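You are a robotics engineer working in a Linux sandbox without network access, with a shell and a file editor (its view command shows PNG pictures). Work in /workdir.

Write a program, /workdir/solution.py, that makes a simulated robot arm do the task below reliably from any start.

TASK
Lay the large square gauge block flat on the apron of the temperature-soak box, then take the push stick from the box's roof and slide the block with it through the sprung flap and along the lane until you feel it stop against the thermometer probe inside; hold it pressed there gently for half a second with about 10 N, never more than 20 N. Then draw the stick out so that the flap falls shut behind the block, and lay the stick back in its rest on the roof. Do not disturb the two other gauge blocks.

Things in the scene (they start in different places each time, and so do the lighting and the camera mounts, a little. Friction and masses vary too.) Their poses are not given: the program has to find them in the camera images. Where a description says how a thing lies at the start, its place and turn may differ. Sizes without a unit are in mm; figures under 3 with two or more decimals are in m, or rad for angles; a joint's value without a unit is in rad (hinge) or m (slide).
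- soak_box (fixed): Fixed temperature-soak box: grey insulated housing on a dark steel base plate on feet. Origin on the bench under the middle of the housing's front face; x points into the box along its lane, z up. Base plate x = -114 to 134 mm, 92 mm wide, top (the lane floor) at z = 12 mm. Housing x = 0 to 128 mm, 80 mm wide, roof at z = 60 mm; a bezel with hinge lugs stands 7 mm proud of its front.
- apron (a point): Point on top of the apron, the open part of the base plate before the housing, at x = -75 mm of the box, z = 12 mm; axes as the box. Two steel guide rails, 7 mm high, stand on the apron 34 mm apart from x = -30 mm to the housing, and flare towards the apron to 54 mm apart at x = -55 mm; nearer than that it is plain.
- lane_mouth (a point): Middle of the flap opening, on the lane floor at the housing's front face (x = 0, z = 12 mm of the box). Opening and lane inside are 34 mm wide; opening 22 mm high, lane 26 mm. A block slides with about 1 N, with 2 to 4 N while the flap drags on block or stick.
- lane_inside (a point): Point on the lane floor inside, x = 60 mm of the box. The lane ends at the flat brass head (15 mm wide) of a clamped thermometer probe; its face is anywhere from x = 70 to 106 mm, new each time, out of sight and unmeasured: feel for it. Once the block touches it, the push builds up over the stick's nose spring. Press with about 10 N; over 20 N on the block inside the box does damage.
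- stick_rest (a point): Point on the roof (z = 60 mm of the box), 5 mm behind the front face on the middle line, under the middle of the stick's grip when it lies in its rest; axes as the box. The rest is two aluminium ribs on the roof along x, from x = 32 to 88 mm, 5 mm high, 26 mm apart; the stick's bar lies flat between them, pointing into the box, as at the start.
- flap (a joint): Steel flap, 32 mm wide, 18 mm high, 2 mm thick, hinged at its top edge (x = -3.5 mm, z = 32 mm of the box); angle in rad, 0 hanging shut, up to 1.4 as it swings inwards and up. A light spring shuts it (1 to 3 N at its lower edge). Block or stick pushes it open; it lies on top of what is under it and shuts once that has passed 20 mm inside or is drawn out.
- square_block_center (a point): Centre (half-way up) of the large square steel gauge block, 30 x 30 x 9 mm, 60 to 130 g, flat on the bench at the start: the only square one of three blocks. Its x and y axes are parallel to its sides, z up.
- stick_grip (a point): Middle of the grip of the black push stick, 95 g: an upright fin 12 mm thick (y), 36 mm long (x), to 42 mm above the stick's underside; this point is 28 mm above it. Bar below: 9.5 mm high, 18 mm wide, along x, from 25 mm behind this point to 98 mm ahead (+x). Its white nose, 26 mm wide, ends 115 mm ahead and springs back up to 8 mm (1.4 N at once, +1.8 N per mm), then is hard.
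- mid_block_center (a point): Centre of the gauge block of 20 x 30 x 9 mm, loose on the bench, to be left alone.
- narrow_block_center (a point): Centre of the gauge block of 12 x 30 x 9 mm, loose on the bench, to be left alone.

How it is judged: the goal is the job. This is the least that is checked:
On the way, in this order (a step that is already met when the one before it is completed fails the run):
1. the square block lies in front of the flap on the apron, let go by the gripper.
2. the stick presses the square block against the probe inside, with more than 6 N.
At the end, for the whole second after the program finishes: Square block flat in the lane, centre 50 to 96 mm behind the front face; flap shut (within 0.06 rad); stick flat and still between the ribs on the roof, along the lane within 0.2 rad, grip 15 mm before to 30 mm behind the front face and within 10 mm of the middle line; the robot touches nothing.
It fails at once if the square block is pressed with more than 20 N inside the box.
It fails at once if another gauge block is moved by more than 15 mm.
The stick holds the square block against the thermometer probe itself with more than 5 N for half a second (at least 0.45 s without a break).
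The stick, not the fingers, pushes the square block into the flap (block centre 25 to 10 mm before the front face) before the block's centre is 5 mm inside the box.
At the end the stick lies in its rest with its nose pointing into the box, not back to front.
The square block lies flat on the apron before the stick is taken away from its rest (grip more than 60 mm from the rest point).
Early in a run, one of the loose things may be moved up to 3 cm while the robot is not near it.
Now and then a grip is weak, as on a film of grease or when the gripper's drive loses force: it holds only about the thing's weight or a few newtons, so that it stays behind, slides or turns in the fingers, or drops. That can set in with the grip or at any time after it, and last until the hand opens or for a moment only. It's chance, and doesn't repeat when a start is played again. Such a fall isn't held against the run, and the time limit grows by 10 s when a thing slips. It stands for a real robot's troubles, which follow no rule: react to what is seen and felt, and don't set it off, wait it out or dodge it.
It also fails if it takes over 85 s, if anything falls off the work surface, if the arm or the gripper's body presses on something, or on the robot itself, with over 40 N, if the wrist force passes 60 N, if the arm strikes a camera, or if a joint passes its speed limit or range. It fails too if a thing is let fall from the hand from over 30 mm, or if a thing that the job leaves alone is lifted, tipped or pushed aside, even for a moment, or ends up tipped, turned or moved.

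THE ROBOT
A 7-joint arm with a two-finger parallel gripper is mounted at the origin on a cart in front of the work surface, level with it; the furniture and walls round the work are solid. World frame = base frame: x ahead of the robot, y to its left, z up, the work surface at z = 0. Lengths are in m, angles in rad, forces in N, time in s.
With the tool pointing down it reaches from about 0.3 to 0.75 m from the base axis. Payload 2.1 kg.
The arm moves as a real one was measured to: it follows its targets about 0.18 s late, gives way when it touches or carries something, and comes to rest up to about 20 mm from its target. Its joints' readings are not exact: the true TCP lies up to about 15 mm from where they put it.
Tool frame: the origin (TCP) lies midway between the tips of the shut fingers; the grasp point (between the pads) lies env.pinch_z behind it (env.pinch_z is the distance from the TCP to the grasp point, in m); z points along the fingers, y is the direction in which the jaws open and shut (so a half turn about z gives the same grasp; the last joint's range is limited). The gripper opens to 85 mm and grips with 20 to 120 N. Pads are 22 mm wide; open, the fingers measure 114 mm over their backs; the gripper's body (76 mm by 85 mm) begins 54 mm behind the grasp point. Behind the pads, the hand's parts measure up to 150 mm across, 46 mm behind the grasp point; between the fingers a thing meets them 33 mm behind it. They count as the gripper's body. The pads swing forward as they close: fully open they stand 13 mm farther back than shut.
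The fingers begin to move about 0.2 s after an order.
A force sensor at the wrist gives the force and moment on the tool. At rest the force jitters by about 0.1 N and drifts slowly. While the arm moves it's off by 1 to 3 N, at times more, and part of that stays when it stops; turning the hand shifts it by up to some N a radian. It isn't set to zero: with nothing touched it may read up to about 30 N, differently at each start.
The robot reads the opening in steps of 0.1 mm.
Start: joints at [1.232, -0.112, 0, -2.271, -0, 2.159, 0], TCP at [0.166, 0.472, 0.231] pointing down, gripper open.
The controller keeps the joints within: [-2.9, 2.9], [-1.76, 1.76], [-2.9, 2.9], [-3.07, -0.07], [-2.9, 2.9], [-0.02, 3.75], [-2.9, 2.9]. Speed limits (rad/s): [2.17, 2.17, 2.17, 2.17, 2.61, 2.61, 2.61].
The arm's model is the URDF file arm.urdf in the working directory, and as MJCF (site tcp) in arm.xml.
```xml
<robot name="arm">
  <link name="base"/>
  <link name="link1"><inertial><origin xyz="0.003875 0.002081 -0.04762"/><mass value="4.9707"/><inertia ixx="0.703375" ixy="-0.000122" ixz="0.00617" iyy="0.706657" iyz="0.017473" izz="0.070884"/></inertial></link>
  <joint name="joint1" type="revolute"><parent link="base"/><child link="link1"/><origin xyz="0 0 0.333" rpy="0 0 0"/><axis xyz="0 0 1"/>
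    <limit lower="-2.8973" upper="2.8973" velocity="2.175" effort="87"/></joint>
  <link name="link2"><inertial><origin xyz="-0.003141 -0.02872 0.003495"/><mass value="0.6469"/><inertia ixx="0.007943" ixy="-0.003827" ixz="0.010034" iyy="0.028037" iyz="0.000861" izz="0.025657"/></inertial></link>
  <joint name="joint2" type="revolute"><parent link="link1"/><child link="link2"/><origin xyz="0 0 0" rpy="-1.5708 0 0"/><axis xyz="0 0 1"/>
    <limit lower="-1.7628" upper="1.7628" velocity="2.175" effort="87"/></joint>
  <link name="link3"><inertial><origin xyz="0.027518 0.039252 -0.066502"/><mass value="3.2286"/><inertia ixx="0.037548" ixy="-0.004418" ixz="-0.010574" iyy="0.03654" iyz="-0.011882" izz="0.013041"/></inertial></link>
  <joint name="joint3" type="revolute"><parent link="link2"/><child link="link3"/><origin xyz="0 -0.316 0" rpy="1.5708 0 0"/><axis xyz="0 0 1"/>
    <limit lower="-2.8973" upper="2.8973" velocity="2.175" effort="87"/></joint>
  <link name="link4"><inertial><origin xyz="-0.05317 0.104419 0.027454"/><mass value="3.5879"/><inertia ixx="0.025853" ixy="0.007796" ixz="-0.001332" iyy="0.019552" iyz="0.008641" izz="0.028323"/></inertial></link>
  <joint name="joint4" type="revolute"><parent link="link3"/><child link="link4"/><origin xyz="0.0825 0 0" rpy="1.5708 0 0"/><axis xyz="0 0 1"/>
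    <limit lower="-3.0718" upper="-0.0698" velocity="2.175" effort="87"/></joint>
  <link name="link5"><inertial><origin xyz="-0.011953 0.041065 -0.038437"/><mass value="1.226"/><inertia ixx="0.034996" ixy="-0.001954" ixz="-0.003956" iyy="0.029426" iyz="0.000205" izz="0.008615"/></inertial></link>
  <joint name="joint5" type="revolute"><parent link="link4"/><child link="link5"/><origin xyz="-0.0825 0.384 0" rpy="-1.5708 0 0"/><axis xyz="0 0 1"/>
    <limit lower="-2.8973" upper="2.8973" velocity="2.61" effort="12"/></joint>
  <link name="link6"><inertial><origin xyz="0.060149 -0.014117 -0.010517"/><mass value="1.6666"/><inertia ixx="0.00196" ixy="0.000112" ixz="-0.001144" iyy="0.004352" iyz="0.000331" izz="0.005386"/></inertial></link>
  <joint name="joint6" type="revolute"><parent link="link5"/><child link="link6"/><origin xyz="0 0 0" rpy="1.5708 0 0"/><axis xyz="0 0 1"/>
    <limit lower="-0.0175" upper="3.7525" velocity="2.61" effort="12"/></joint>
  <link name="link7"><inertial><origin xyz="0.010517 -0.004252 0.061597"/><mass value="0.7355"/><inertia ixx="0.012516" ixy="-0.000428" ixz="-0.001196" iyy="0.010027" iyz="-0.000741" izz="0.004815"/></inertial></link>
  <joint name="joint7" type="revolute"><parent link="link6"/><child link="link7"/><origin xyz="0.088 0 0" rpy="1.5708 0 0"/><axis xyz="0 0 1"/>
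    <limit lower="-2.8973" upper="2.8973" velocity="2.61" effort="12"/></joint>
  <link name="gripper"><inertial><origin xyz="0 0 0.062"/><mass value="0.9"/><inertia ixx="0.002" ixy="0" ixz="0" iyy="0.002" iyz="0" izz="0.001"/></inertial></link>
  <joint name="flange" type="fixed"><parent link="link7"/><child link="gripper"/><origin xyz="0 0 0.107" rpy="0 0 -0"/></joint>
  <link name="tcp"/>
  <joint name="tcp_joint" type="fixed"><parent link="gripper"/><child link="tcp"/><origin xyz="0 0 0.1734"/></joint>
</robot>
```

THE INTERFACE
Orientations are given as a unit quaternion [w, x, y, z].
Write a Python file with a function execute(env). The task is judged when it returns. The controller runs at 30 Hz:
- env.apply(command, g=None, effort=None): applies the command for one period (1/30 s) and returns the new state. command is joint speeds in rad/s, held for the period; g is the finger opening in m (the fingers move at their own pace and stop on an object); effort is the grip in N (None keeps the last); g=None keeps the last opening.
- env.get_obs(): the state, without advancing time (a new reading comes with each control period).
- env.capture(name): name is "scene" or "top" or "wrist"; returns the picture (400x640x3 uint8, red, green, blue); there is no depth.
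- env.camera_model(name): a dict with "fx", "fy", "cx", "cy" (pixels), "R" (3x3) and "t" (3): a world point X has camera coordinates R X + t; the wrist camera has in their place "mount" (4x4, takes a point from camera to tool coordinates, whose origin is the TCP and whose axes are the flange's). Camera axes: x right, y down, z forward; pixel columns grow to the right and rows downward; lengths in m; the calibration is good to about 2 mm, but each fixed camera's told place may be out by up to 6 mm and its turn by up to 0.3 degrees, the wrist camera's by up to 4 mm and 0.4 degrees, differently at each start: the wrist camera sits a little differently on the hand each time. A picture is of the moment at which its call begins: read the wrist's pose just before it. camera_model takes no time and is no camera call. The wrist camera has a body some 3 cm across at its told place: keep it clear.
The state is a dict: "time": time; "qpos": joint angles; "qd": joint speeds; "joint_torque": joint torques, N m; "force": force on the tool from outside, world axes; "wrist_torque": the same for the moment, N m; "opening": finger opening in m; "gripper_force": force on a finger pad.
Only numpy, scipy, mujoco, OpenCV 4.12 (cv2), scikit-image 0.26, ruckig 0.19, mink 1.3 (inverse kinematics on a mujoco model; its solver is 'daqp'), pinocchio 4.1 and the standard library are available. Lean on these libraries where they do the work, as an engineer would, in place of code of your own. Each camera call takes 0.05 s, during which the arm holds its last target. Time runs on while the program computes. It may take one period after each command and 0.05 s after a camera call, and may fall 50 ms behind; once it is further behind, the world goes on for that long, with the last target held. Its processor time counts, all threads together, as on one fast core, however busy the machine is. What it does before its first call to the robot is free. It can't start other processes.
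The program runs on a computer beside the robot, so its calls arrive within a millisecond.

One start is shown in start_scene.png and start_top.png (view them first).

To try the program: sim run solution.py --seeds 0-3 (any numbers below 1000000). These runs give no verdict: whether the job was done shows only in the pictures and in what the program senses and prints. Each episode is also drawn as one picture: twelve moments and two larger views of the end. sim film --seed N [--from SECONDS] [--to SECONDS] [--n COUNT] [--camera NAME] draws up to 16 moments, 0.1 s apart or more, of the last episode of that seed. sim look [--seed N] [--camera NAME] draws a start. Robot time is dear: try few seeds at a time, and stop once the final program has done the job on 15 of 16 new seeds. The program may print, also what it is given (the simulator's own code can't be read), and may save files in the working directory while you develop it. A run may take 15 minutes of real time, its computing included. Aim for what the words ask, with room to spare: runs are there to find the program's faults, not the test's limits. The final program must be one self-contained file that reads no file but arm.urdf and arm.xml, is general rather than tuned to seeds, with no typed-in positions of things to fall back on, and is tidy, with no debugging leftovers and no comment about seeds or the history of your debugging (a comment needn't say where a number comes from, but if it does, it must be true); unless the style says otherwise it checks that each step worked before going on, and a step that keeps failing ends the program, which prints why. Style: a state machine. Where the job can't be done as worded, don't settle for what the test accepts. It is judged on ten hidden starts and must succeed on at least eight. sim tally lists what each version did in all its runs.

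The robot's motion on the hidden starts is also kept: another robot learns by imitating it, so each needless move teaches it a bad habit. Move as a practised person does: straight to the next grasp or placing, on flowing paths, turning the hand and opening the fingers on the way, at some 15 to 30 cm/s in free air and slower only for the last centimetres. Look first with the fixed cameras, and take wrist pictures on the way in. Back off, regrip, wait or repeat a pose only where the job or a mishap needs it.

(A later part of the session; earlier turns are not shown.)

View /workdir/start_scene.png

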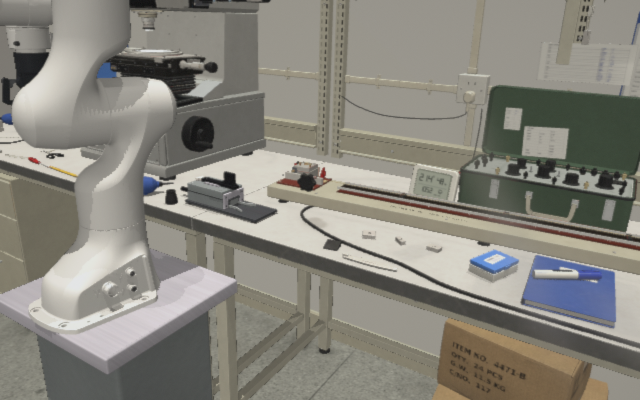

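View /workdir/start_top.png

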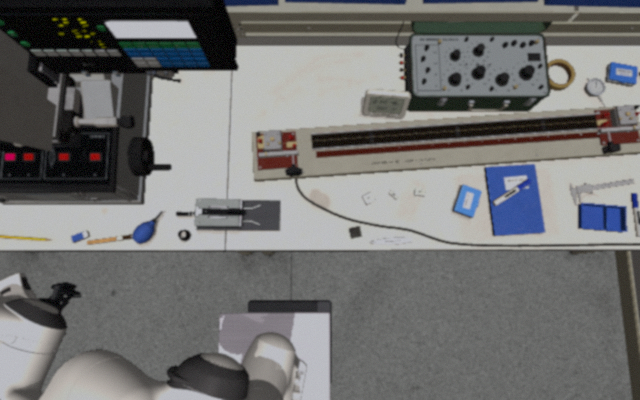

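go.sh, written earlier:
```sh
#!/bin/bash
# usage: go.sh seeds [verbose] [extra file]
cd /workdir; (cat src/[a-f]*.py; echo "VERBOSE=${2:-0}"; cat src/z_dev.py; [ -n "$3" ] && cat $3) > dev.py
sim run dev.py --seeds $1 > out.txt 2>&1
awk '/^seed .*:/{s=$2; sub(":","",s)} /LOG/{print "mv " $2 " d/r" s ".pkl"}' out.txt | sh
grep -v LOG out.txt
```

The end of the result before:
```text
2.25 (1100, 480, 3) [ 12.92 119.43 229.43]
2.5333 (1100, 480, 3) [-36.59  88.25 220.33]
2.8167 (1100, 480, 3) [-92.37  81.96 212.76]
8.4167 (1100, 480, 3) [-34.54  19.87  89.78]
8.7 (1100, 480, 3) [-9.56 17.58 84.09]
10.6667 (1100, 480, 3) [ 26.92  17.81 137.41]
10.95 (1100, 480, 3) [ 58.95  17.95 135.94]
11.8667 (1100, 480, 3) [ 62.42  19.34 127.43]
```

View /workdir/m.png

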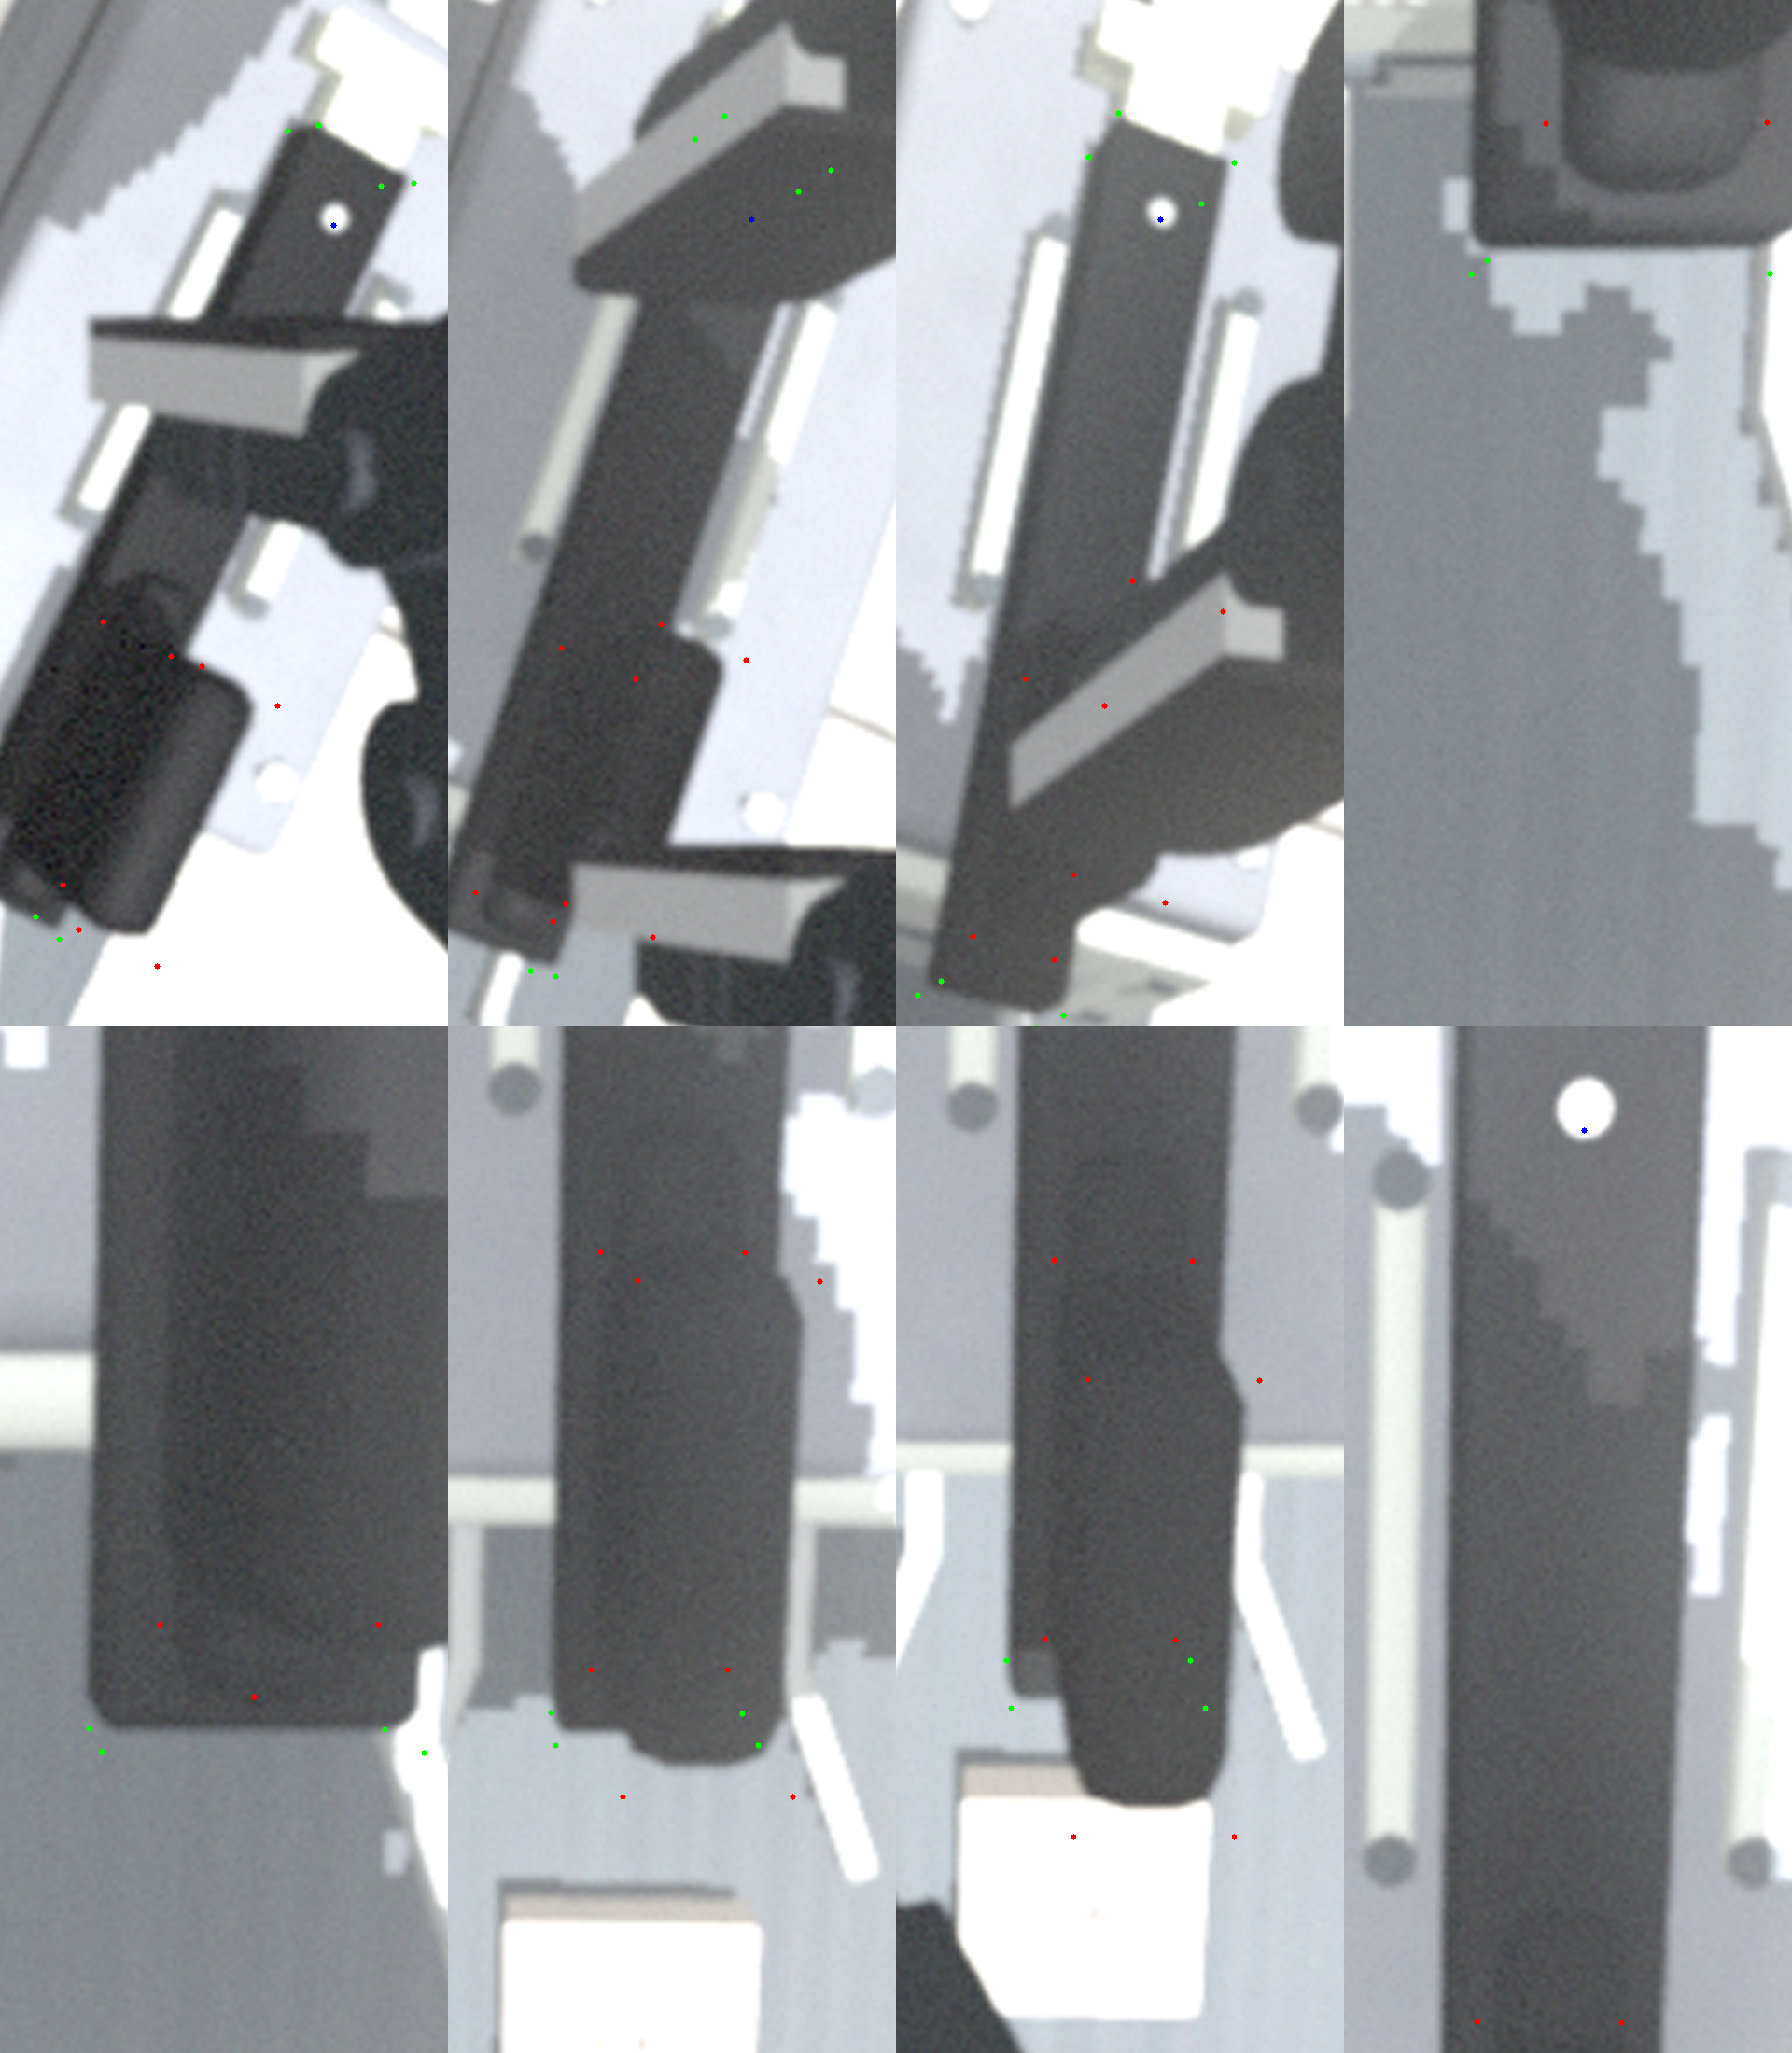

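```bash
cd /workdir; export OMP_NUM_THREADS=1 OPENBLAS_NUM_THREADS=1; python - <<'E'
s=open('src/e_arm.py').read()
a=s.index("    SPRING = "); b=s.index("    TOP_SPEED")
s=s[:a]+'''    SPRING = np.array([51, 46, 54, 38, 30, 46, 15.0]), np.repeat([316, 18.7], 3)
    DAMPER = np.array([5.5, 8.0, 8.0, 7.0, 3.1, 3.9, 1.45]), np.repeat([27.5, 2.5], 3)
    FRICTION = np.array([0.67, 1.42, 0.55, 1.2, 0.86, 1.0, 0.67])
    PULL = np.array([0.42, 1.03, 0.07, -0.65, 0.33, 0.23, 0.06])
    DELAY = 0.068
'''+s[b:]
s=s.replace("np.tanh(speed / 0.02 + self.CREEP * np.tanh(error / 0.002))","np.tanh(speed / self.VS + self.CREEP * np.tanh(error / self.ES))").replace("    TURN_SPEED","    VS, ES = 0.02, 0.002\n    TURN_SPEED")
open('src/e_arm.py','w').write(s)
s=open('tctl.py').read()
s=s[:s.index("x=np.load")].replace("return '%.2f %.2f %.2f'%(np.sqrt((E**2).sum(1).mean()),np.sqrt((R**2).sum(1).mean()),np.std(np.diff(env.cmd,axis=0))),np.array(ends).T.ravel()","return np.r_[np.sqrt((E**2).sum(1).mean()),np.sqrt((R**2).sum(1).mean()),np.std(np.diff(env.cmd,axis=0))*10,np.std(np.diff(E,axis=0))*10,np.array(ends).mean(0)]")+'''
x=np.load('dyn.npy'); x2=x.copy(); x2[18:25]*=[.85,1.15,1.3,.85,.7,.8,1.1]; x2[25:32]*=.6; x2[33]=.075; x2[[2,4]]*=.8; x2[9:16]*=.9
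K=['GAIN','RATE_GAIN','INTEGRAL_GAIN','CREEP','VS','ES','DELAY']
def f(v): kw=dict(zip(K,v)); return (run(x,**kw)+run(x2,**kw))/2
if __name__=='__main__':
    from multiprocessing import Pool
    print(f([1.3,.15,5,1.2,.02,.002,.068]))
    P=Pool(4); r=np.random.default_rng(0); mu=np.log([.6,.03,3,.7,.02,.003,.065]); sd=np.array([.5,.8,.5,.6,.5,.5,.15]); w=[1,.3,1,.5,1,.3]
    for it in range(6):
        V=mu+sd*r.normal(size=(32,7)); F=np.array(P.map(f,np.exp(V))); o=np.argsort(F@w)[:7]; mu=V[o].mean(0); sd=sd*.8; print(np.exp(mu).round(4).tolist(),F[o[0]])
    print(run(x2,True,**dict(zip(K,np.exp(mu)))))
'''
open('tctl.py','w').write(s)
E
python tctl.py
```

View /workdir/m.png

```text
[18.22 45.86  8.35 63.11 18.02 51.33]
[0.6191, 0.0217, 2.5289, 0.9042, 0.018, 0.0025, 0.0785] [1.13 2.16 1.13 2.1  0.63 1.7 ]
[0.5728, 0.04, 1.5837, 1.0912, 0.0156, 0.0026, 0.0765] [1.2  2.27 1.1  2.11 0.58 0.86]
[0.4935, 0.0599, 1.6431, 1.218, 0.0156, 0.0024, 0.0728] [1.02 2.   1.16 1.8  0.53 0.86]
[0.4814, 0.0632, 1.5322, 1.3694, 0.0142, 0.0021, 0.0761] [1.05 2.11 1.13 1.84 0.51 1.16]
[0.4695, 0.0645, 1.6261, 1.5139, 0.0123, 0.0019, 0.0766] [1.   1.97 1.25 1.73 0.5  1.06]
[0.4702, 0.0738, 1.5176, 1.6524, 0.0119, 0.0018, 0.0742] [0.94 1.86 1.3  1.85 0.46 1.01]
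[1.1  2.26 1.32 2.15 0.5  1.26]
```

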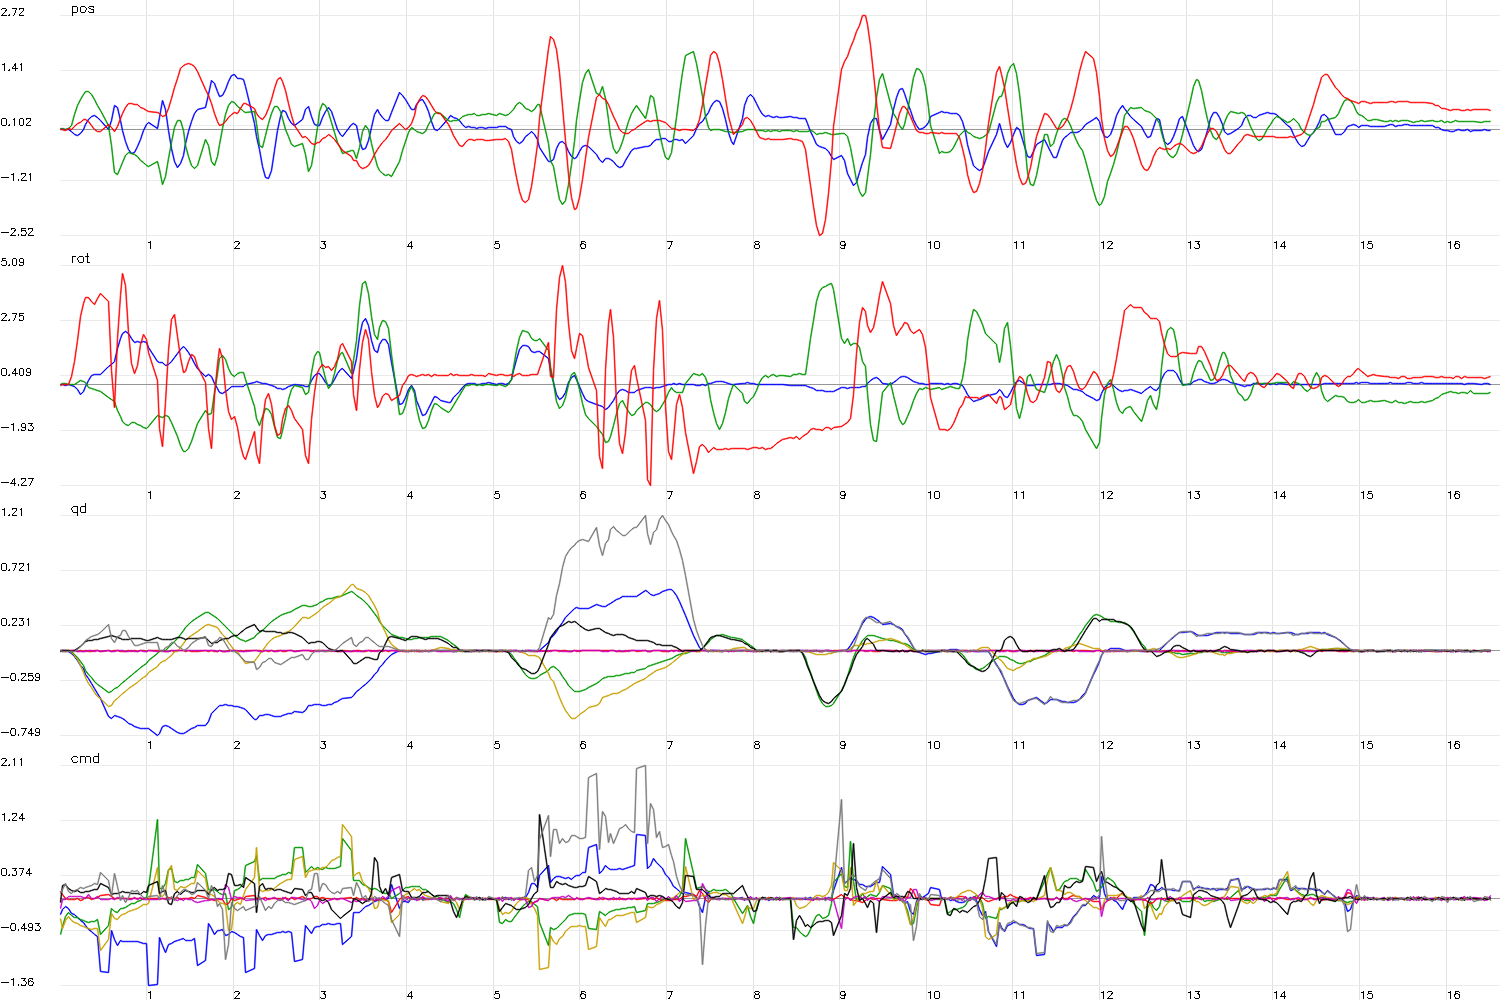

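```bash
cd /workdir; python - <<'E'
def sub(f,*pairs):
    s=open(f).read()
    for a,b in pairs:
        assert a in s,a
        s=s.replace(a,b)
    open(f,'w').write(s)
sub('src/e_arm.py',("    VS, ES = 0.02, 0.002\n",""),("self.VS","0.015"),("self.ES","0.0025"),("1.3, 0.15, 5.0, 1.2","0.5, 0.05, 1.6, 1.1"),("DELAY = 0.068","DELAY = 0.072"))
sub('src/a_head.py',("-75 * MM, -5 * MM","-75 * MM, 5 * MM"),("[[-18, -6, -18.5], [18, 6, 14]]","[[-18, -6, -24], [18, 6, 14]]"),("[86, 0, -18.5]","[86.5, 0, -18]"))
s=open('src/c_scene.py').read()
a=s.index("def silhouette"); b=s.index("# Middle lines")
s=s[:a]+'''def silhouette(camera, T, solid, spacing, rounding=0.0):
    """Sample rows round the image of a dark box whose edges are rounded."""
    core = solid + np.array([[rounding], [-rounding]])
    ring, eye = corners(core)[outline(camera, T, core)[1]], carry(inv(T), camera.eye)
    rows = [np.zeros((0, 10))]
    for a, b in zip(ring, np.roll(ring, -1, 0)):
        if norm(b - a) > 10 * MM:
            out = np.cross(b - a, a - eye)
            out *= np.sign(out @ (a - core.mean(0))) / norm(out)
            rows.append(line(a + rounding * out, b + rounding * out, out, spacing))
    return np.vstack(rows)


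'''+s[b:]
s=s.replace("silhouette(camera, T, BAR, 4 * MM)","silhouette(camera, T, BAR, 3 * MM, 1.2 * MM)").replace("silhouette(camera, T, FIN, 3 * MM), [bar], 2)","silhouette(camera, T, FIN, 3 * MM, 4.5 * MM), [bar], 1)")
s=s.replace('''

def in_picture''','''
    def dot(self, near, radius, reach):
        """Pixel of a white dot of this radius on black, within reach of near; None if there is none."""
        n = int(reach + 3 * radius)
        patch = cv2.getRectSubPix(self.smooth, (2 * n + 1, 2 * n + 1), tuple(np.rint(near).astype(float)))
        ring = np.max([np.roll(patch, np.rint([1.9 * radius * np.cos(a), 1.9 * radius * np.sin(a)]).astype(int), (0, 1))
                       for a in np.arange(12) * np.pi / 6], axis=0)
        offsets = np.indices(patch.shape)[::-1].transpose(1, 2, 0) - n
        ratio = blur(patch, 0.4 * radius) / (ring + 6) * (norm(offsets, axis=2) <= reach)
        best = np.unravel_index(ratio.argmax(), ratio.shape)
        if ratio[best] < 1.4:
            return None
        weight = np.clip((patch - ring[best]) / (patch[best] - ring[best]) - 0.25, 0, 0.4)
        weight *= norm(offsets - offsets[best], axis=2) < 1.8 * radius
        pixel = np.rint(near) + (weight[..., None] * offsets).sum((0, 1)) / weight.sum()
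        return pixel if in_picture(pixel, radius) else None


def in_picture''')
open('src/c_scene.py','w').write(s)
sub('src/f_job.py',("arm.tick(0.06","arm.tick(0.05"),
("[0.01, 0.003, 0, 0, 0, 0.04])","[0.005, 0.003, 0, 0, 0, 0.04])"),
("""            print("   stick in box", self""","""            print("   dot", self.stick_dot(shot, 6 * MM), scene.camera(shot.q).project(carry(scene.world("stick", shot.q), STICK_DOT)))  #DBG
            print("   stick in box", self"""),
("""    def watch(self, shot):
        pass
""","""    def stick_dot(self, shot, reach):
        camera = self.scene.camera(shot.q)
        dot = carry(self.scene.world("stick", shot.q), STICK_DOT)
        scale = camera.K[0, 0] / (camera.P[2] @ [*dot, 1])
        return shot.dot(camera.project(dot), 2.2 * MM * scale, reach * scale)

    def watch(self, shot):
        self.scene.put("stick", self.hold, [0.004, 0.0005, 0.002, 0.005, 0.04, 0.005], in_hand=True)
        keep = dict(self.scene.pose), self.scene.cov.copy()
        dot = self.stick_dot(shot, 12 * MM)
        if dot is not None:
            self.scene.sight(shot, "stick", STICK_DOT[None], dot, 0.5)
        ok = self.scene.fit(shot, "stick")
        d = inv(self.hold) @ self.scene.pose["stick"]
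        print("   watch %.2f" % self.arm.now, dot, ok, d[:3, 3] / MM, angles(d), carry(d, [NOSE_X, 0, 0]) / MM, "nose %.1f" % (self.nose_x() / MM), self.arm.obs["opening"], round(self.arm.obs["gripper_force"]))
        self.scene.pose, self.scene.cov = keep
"""))
E
./go.sh 1 1; python -c "
from show import *
traces(1);pics(1,10)"
```

View /workdir/m2.png

```text
seed 1: stopped at 85.00 s: out of time (85.0 s, 0.38 s of it while the program computed)
  peaks (forces smoothed over 0.04 s; joint_speed as a share of its limit): {'wrist_N': 1.2, 'joint_speed': 0.8}
  printed:
      0.0 s  survey
         fit 0.10 hand True ('1.00', 45)
      0.0 s  fly_to_block
         fit 2.23 box True ('0.93', 87)
         fit 2.52 box True ('0.75', 107)
         fit 2.80 box True ('0.81', 97)
      3.9 s  grasp_block
       labels [('30', np.float32(0.87), np.float32(0.02), [397.7, -344.2, 9.0])]
       labels []
       labels []
       labels []
       labels []
       labels []
       labels []
       labels []
       labels []
       labels []
       labels []
       labels []
       labels []
       labels []
       labels []
       labels []
       labels []
       labels []
       labels []
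       labels []
       labels []
       labels []
       labels []
       labels []
       labels []
       labels []
       labels []
       labels []
       labels []
       labels []
       labels []
       labels []
       labels []
       labels []
       labels []
       labels []
       labels []
       labels []
       labels []
       labels []
       labels []
       labels []
       labels []
       labels []
       labels []
       labels []
       labels []
       labels []
       labels []
       labels []
       labels []
       labels []
       labels []
       labels []
       labels []
       labels []
       labels []
       labels []
       labels []
       labels []
       labels []
       labels []
       labels []
       labels []
       labels []
       labels []
       labels []
       labels []
       labels []
       labels []
       labels []
       labels []
       labels []
       labels []
       labels []
       labels []
       labels []
       labels []
       labels []
       labels []
       labels []
       labels []
       labels []
       labels []
       labels []
       labels []
       labels []
       labels []
       labels []
       labels []
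       labels []
       labels []
       labels []
       labels []
       labels []
       labels []
       labels []
       labels []
       labels []
       labels []
       labels []
       labels []
       labels []
       labels []
       labels []
       labels []
       labels []
       labels []
       labels []
       labels []
       labels []
       labels []
       labels []
       labels []
       labels []
       labels []
       labels []
       labels []
       labels []
       labels []
       labels []
       labels []
       labels []
       labels []
       labels []
       labels []
       labels []
       labels []
       labels []
       labels []
       labels []
       labels []
       labels []
       labels []
       labels []
       labels []
       labels []
       labels []
       labels []
       labels []
       labels []
       labels []
       labels []
       labels []
       labels []
       labels []
       labels []
       labels []
       labels []
       labels []
       labels []
       labels []
       labels []
       labels []
       labels []
       labels []
       labels []
       labels []
       labels []
       labels []
       labels []
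       labels []
       labels []
       labels []
       labels []
       labels []
       labels []
       labels []
       labels []
       labels []
       labels []
       labels []
       labels []
       labels []
       labels []
       labels []
       labels []
       labels []
       labels []
       labels []
       labels []
       labels []
       labels []
       labels []
       labels []
       labels []
       labels []
       labels []
       labels []
       labels []
       labels []
       labels []
       labels []
       labels []
       labels []
       labels []
       labels []
       labels []
       labels []
       labels []
       labels []
       labels []
       labels []
       labels []
       labels []
       labels []
       labels []
       labels []
       labels []
       labels []
       labels []
       labels []
       labels []
       labels []
       labels []
       labels []
       labels []
       labels []
       labels []
       labels []
       labels []
       labels []
       labels []
       labels []
       labels []
       labels []
       labels []
       labels []
       labels []
       labels []
       labels []
       labels []
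       labels []
       labels []
       labels []
       labels []
       labels []
       labels []
       labels []
       labels []
       labels []
       labels []
       labels []
       labels []
       labels []
       labels []
       labels []
       labels []
       labels []
       labels []
       labels []
       labels []
       labels []
       labels []
       labels []
       labels []
       labels []
       labels []
       labels []
       labels []
       labels []
       labels []
       labels []
       labels []
       labels []
       labels []
       labels []
       labels []
       labels []
       labels []
       labels []
       labels []
       labels []
       labels []
       labels []
       labels []
       labels []
       labels []
       labels []
       labels []
       labels []
       labels []
       labels []
       labels []
       labels []
       labels []
       labels []
       labels []
       labels []
       labels []
       labels []
       labels []
       labels []
       labels []
       labels []
       labels []
       labels []
       labels []
       labels []
       labels []
       labels []
       labels []
       labels []
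       labels []
       labels []
       labels []
       labels []
       labels []
       labels []
       labels []
       labels []
       labels []
       labels []
       labels []
       labels []
       labels []
       labels []
       labels []
       labels []
       labels []
       labels []
       labels []
       labels []
       labels []
       labels []
       labels []
       labels []
       labels []
       labels []
       labels []
       labels []
       labels []
       labels []
       labels []
       labels []
       labels []
       labels []
       labels []
       labels []
       labels []
       labels []
       labels []
       labels []
       labels []
       labels []
       labels []
       labels []
       labels []
       labels []
       labels []
       labels []
       labels []
       labels []
       labels []
       labels []
       labels []
       labels []
       labels []
       labels []
       labels []
       labels []
       labels []
       labels []
       labels []
       labels []
       labels []
       labels []
       labels []
       labels []
       labels []
       labels []
       labels []
       labels []
       labels []
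       labels []
       labels []
       labels []
       labels []
       labels []
       labels []
       labels []
       labels []
       labels []
       labels []
       labels []
       labels []
       labels []
       labels []
       labels []
       labels []
       labels []
       labels []
       labels []
       labels []
       labels []
       labels []
       labels []
       labels []
       labels []
       labels []
       labels []
       labels []
       labels []
       labels []
       labels []
       labels []
       labels []
       labels []
       labels []
       labels []
       labels []
       labels []
       labels []
       labels []
       labels []
       labels []
       labels []
       labels []
       labels []
       labels []
       labels []
       labels []
       labels []
       labels []
       labels []
       labels []
       labels []
       labels []
       labels []
       labels []
       labels []
       labels []
       labels []
       labels []
       labels []
       labels []
       labels []
       labels []
       labels []
       labels []
       labels []
       labels []
       labels []
       labels []
       labels []
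       labels []
       labels []
       labels []
       labels []
       labels []
       labels []
       labels []
       labels []
       labels []
       labels []
       labels []
       labels []
       labels []
       labels []
       labels []
       labels []
       labels []
       labels []
       labels []
       labels []
       labels []
       labels []
       labels []
       labels []
       labels []
       labels []
       labels []
       labels []
       labels []
       labels []
       labels []
       labels []
       labels []
       labels []
       labels []
       labels []
       labels []
       labels []
       labels []
       labels []
       labels []
       labels []
       labels []
       labels []
       labels []
       labels []
       labels []
       labels []
       labels []
       labels []
       labels []
       labels []
       labels []
       labels []
       labels []
       labels []
       labels []
       labels []
       labels []
       labels []
       labels []
       labels []
       labels []
       labels []
       labels []
       labels []
       labels []
       labels []
       labels []
       labels []
       labels []
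       labels []
       labels []
       labels []
       labels []
       labels []
       labels []
       labels []
       labels []
       labels []
       labels []
       labels []
       labels []
       labels []
       labels []
       labels []
       labels []
       labels []
       labels []
       labels []
       labels []
       labels []
       labels []
       labels []
       labels []
       labels []
       labels []
       labels []
       labels []
       labels []
       labels []
       labels []
       labels []
       labels []
       labels []
       labels []
       labels []
       labels []
       labels []
       labels []
       labels []
       labels []
       labels []
       labels []
       labels []
       labels []
       labels []
       labels []
       labels []
       labels []
       labels []
       labels []
       labels []
       labels []
       labels []
       labels []
       labels []
       labels []
       labels []
       labels []
       labels []
       labels []
       labels []
       labels []
       labels []
       labels []
       labels []
       labels []
       labels []
       labels []
       labels []
       labels []
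       labels []
       labels []
       labels []
       labels []
       labels []
       labels []
       labels []
       labels []
       labels []
       labels []
       labels []
       labels []
       labels []
       labels []
       labels []
       labels []
       labels []
       labels []
       labels []
       labels []
       labels []
       labels []
       labels []
       labels []
       labels []
       labels []
       labels []
       labels []
       labels []
       labels []
       labels []
       labels []
       labels []
       labels []
       labels []
       labels []
       labels []
       labels []
       labels []
       labels []
       labels []
       labels []
       labels []
       labels []
       labels []
       labels []
       labels []
       labels []
       labels []
       labels []
       labels []
       labels []
       labels []
       labels []
       labels []
       labels []
       labels []
       labels []
       labels []
       labels []
       labels []
       labels []
       labels []
       labels []
       labels []
       labels []
       labels []
       labels []
       labels []
       labels []
       labels []
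       labels []
       labels []
       labels []
       labels []
       labels []
       labels []
       labels []
       labels []
       labels []
       labels []
       labels []
       labels []
       labels []
       labels []
       labels []
       labels []
       labels []
       labels []
       labels []
       labels []
       labels []
       labels []
       labels []
       labels []
       labels []
       labels []
       labels []
       labels []
       labels []
       labels []
       labels []
       labels []
       labels []
       labels []
       labels []
       labels []
       labels []
       labels []
       labels []
       labels []
       labels []
       labels []
       labels []
       labels []
       labels []
       labels []
       labels []
       labels []
       labels []
       labels []
       labels []
       labels []
       labels []
       labels []
       labels []
       labels []
       labels []
       labels []
       labels []
       labels []
       labels []
       labels []
       labels []
       labels []
       labels []
       labels []
       labels []
       labels []
       labels []
       labels []
       labels []
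       labels []
       labels []
       labels []
       labels []
       labels []
       labels []
       labels []
       labels []
       labels []
       labels []
       labels []
       labels []
       labels []
       labels []
       labels []
       labels []
       labels []
       labels []
       labels []
       labels []
       labels []
       labels []
       labels []
       labels []
       labels []
       labels []
       labels []
       labels []
       labels []
       labels []
       labels []
       labels []
       labels []
       labels []
       labels []
       labels []
       labels []
       labels []
       labels []
       labels []
       labels []
       labels []
       labels []
       labels []
       labels []
       labels []
       labels []
       labels []
       labels []
       labels []
       labels []
       labels []
       labels []
       labels []
       labels []
       labels []
       labels []
       labels []
       labels []
       labels []
       labels []
       labels []
       labels []
       labels []
       labels []
       labels []
       labels []
       labels []
       labels []
       labels []
       labels []
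       labels []
       labels []
       labels []
       labels []
       labels []
       labels []
       labels []
       labels []
       labels []
       labels []
       labels []
       labels []
       labels []
       labels []
       labels []
       labels []
       labels []
       labels []
       labels []
       labels []
       labels []
       labels []
       labels []
       labels []
       labels []
       labels []
       labels []
       labels []
       labels []
       labels []
       labels []
       labels []
       labels []
       labels []
       labels []
       labels []
       labels []
       labels []
       labels []
       labels []
       labels []
       labels []
       labels []
       labels []
       labels []
       labels []
       labels []
       labels []
       labels []
       labels []
       labels []
       labels []
       labels []
       labels []
       labels []
       labels []
       labels []
       labels []
       labels []
       labels []
       labels []
       labels []
       labels []
       labels []
       labels []
       labels []
       labels []
       labels []
       labels []
       labels []
       labels []
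       labels []
       labels []
       labels []
       labels []
       labels []
       labels []
       labels []
       labels []
       labels []
       labels []
       labels []
       labels []
       labels []
       labels []
       labels []
       labels []
       labels []
       labels []
       labels []
       labels []
       labels []
       labels []
       labels []
       labels []
       labels []
       labels []
       labels []
       labels []
       labels []
       labels []
       labels []
       labels []
       labels []
       labels []
       labels []
       labels []
       labels []
       labels []
       labels []
       labels []
       labels []
       labels []
       labels []
       labels []
       labels []
       labels []
       labels []
       labels []
       labels []
       labels []
       labels []
       labels []
       labels []
       labels []
       labels []
       labels []
       labels []
       labels []
       labels []
       labels []
       labels []
       labels []
       labels []
       labels []
       labels []
       labels []
       labels []
       labels []
       labels []
       labels []
       labels []
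       labels []
       labels []
       labels []
       labels []
       labels []
       labels []
       labels []
       labels []
       labels []
       labels []
       labels []
       labels []
       labels []
       labels []
       labels []
       labels []
       labels []
       labels []
       labels []
       labels []
       labels []
       labels []
       labels []
       labels []
       labels []
       labels []
       labels []
       labels []
       labels []
       labels []
       labels []
       labels []
       labels []
       labels []
       labels []
       labels []
       labels []
       labels []
       labels []
       labels []
       labels []
       labels []
       labels []
       labels []
       labels []
       labels []
       labels []
       labels []
       labels []
       labels []
       labels []
       labels []
       labels []
       labels []
       labels []
       labels []
       labels []
       labels []
       labels []
       labels []
       labels []
       labels []
       labels []
       labels []
       labels []
       labels []
       labels []
       labels []
       labels []
       labels []
       labels []
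       labels []
       labels []
       labels []
       labels []
       labels []
       labels []
       labels []
       labels []
       labels []
       labels []
       labels []
       labels []
       labels []
       labels []
       labels []
       labels []
       labels []
       labels []
       labels []
       labels []
       labels []
       labels []
       labels []
       labels []
       labels []
       labels []
       labels []
       labels []
       labels []
       labels []
       labels []
       labels []
       labels []
       labels []
       labels []
       labels []
       labels []
       labels []
       labels []
       labels []
       labels []
       labels []
       labels []
       labels []
       labels []
       labels []
       labels []
       labels []
       labels []
       labels []
       labels []
       labels []
       labels []
       labels []
       labels []
       labels []
       labels []
       labels []
       labels []
       labels []
       labels []
       labels []
       labels []
       labels []
       labels []
       labels []
       labels []
       labels []
       labels []
       labels []
       labels []
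       labels []
       labels []
       labels []
       labels []
       labels []
       labels []
       labels []
       labels []
       labels []
       labels []
       labels []
       labels []
       labels []
       labels []
       labels []
       labels []
       labels []
       labels []
       labels []
       labels []
       labels []
       labels []
       labels []
       labels []
       labels []
       labels []
       labels []
       labels []
       labels []
       labels []
       labels []
       labels []
       labels []
       labels []
       labels []
       labels []
       labels []
       labels []
       labels []
       labels []
       labels []
       labels []
       labels []
       labels []
       labels []
       labels []
       labels []
       labels []
       labels []
       labels []
       labels []
       labels []
       labels []
       labels []
       labels []
       labels []
       labels []
       labels []
       labels []
       labels []
       labels []
       labels []
       labels []
       labels []
       labels []
       labels []
       labels []
       labels []
       labels []
       labels []
       labels []
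       labels []
       labels []
       labels []
       labels []
       labels []
       labels []
       labels []
       labels []
       labels []
       labels []
       labels []
       labels []
       labels []
       labels []
       labels []
       labels []
       labels []
       labels []
       labels []
       labels []
       labels []
       labels []
       labels []
       labels []
       labels []
       labels []
       labels []
       labels []
       labels []
       labels []
       labels []
       labels []
       labels []
       labels []
       labels []
       labels []
       labels []
       labels []
       labels []
       labels []
       labels []
       labels []
       labels []
       labels []
       labels []
       labels []
       labels []
       labels []
       labels []
       labels []
       labels []
       labels []
       labels []
       labels []
       labels []
       labels []
       labels []
       labels []
       labels []
       labels []
       labels []
       labels []
       labels []
       labels []
       labels []
       labels []
       labels []
       labels []
       labels []
       labels []
       labels []
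       labels []
       labels []
       labels []
       labels []
       labels []
       labels []
       labels []
       labels []
       labels []
       labels []
       labels []
       labels []
       labels []
       labels []
       labels []
       labels []
       labels []
       labels []
       labels []
       labels []
       labels []
       labels []
       labels []
       labels []
       labels []
       labels []
       labels []
       labels []
       labels []
       labels []
       labels []
       labels []
       labels []
       labels []
       labels []
       labels []
       labels []
       labels []
       labels []
       labels []
       labels []
       labels []
       labels []
       labels []
       labels []
       labels []
       labels []
       labels []
       labels []
       labels []
       labels []
       labels []
       labels []
       labels []
       labels []
       labels []
       labels []
       labels []
       labels []
       labels []
       labels []
       labels []
       labels []
       labels []
       labels []
       labels []
       labels []
       labels []
       labels []
       labels []
       labels []
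       labels []
       labels []
       labels []
       labels []
       labels []
       labels []
       labels []
       labels []
       labels []
       labels []
       labels []
       labels []
       labels []
       labels []
       labels []
       labels []
       labels []
       labels []
       labels []
       labels []
       labels []
       labels []
       labels []
       labels []
       labels []
       labels []
       labels []
       labels []
       labels []
       labels []
       labels []
       labels []
       labels []
       labels []
       labels []
       labels []
       labels []
       labels []
       labels []
       labels []
       labels []
       labels []
       labels []
       labels []
       labels []
       labels []
       labels []
       labels []
       labels []
       labels []
       labels []
       labels []
       labels []
       labels []
       labels []
       labels []
       labels []
       labels []
       labels []
       labels []
       labels []
       labels []
       labels []
       labels []
       labels []
       labels []
       labels []
       labels []
       labels []
       labels []
       labels []
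       labels []
       labels []
       labels []
       labels []
       labels []
       labels []
       labels []
       labels []
       labels []
       labels []
       labels []
       labels []
       labels []
       labels []
       labels []
       labels []
       labels []
       labels []
       labels []
       labels []
       labels []
       labels []
       labels []
       labels []
       labels []
       labels []
       labels []
       labels []
       labels []
       labels []
       labels []
       labels []
       labels []
       labels []
       labels []
       labels []
       labels []
       labels []
       labels []
       labels []
       labels []
       labels []
       labels []
       labels []
       labels []
       labels []
       labels []
       labels []
       labels []
       labels []
       labels []
       labels []
       labels []
       labels []
       labels []
       labels []
       labels []
       labels []
       labels []
       labels []
       labels []
       labels []
       labels []
       labels []
       labels []
       labels []
       labels []
       labels []
       labels []
       labels []
       labels []
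       labels []
       labels []
       labels []
       labels []
       labels []
       labels []
       labels []
       labels []
       labels []
       labels []
       labels []
       labels []
       labels []
       labels []
       labels []
       labels []
       labels []
       labels []
       labels []
       labels []
       labels []
       labels []
       labels []
       labels []
       labels []
       labels []
       labels []
       labels []
       labels []
       labels []
       labels []
       labels []
       labels []
       labels []
       labels []
       labels []
       labels []
       labels []
       labels []
       labels []
       labels []
       labels []
       labels []
       labels []
       labels []
       labels []
       labels []
       labels []
       labels []
       labels []
       labels []
       labels []
       labels []
       labels []
       labels []
       labels []
       labels []
       labels []
       labels []
       labels []
       labels []
       labels []
       labels []
       labels []
       labels []
       labels []
       labels []
       labels []
       labels []
       labels []
       labels []
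       labels []
       labels []
       labels []
       labels []
       labels []
       labels []
       labels []
       labels []
       labels []
       labels []
       labels []
       labels []
       labels []
       labels []
       labels []
       labels []
       labels []
       labels []
       labels []
       labels []
       labels []
       labels []
       labels []
       labels []
       labels []
       labels []
       labels []
       labels []
       labels []
       labels []
       labels []
       labels []
       labels []
       labels []
       labels []
       labels []
       labels []
       labels []
       labels []
       labels []
       labels []
       labels []
       labels []
       labels []
       labels []
       labels []
       labels []
       labels []
       labels []
       labels []
       labels []
       labels []
       labels []
       labels []
       labels []
       labels []
       labels []
       labels []
       labels []
       labels []
       labels []
       labels []
       labels []
       labels []
       labels []
       labels []
       labels []
       labels []
       labels []
       labels []
       labels []
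       labels []
       labels []
       labels []
       labels []
       labels []
       labels []
       labels []
       labels []
       labels []
       labels []
       labels []
       labels []
       labels []
       labels []
       labels []
seed 1 drawn, picture: /workdir/pics/film_18_1.png
1 run
```

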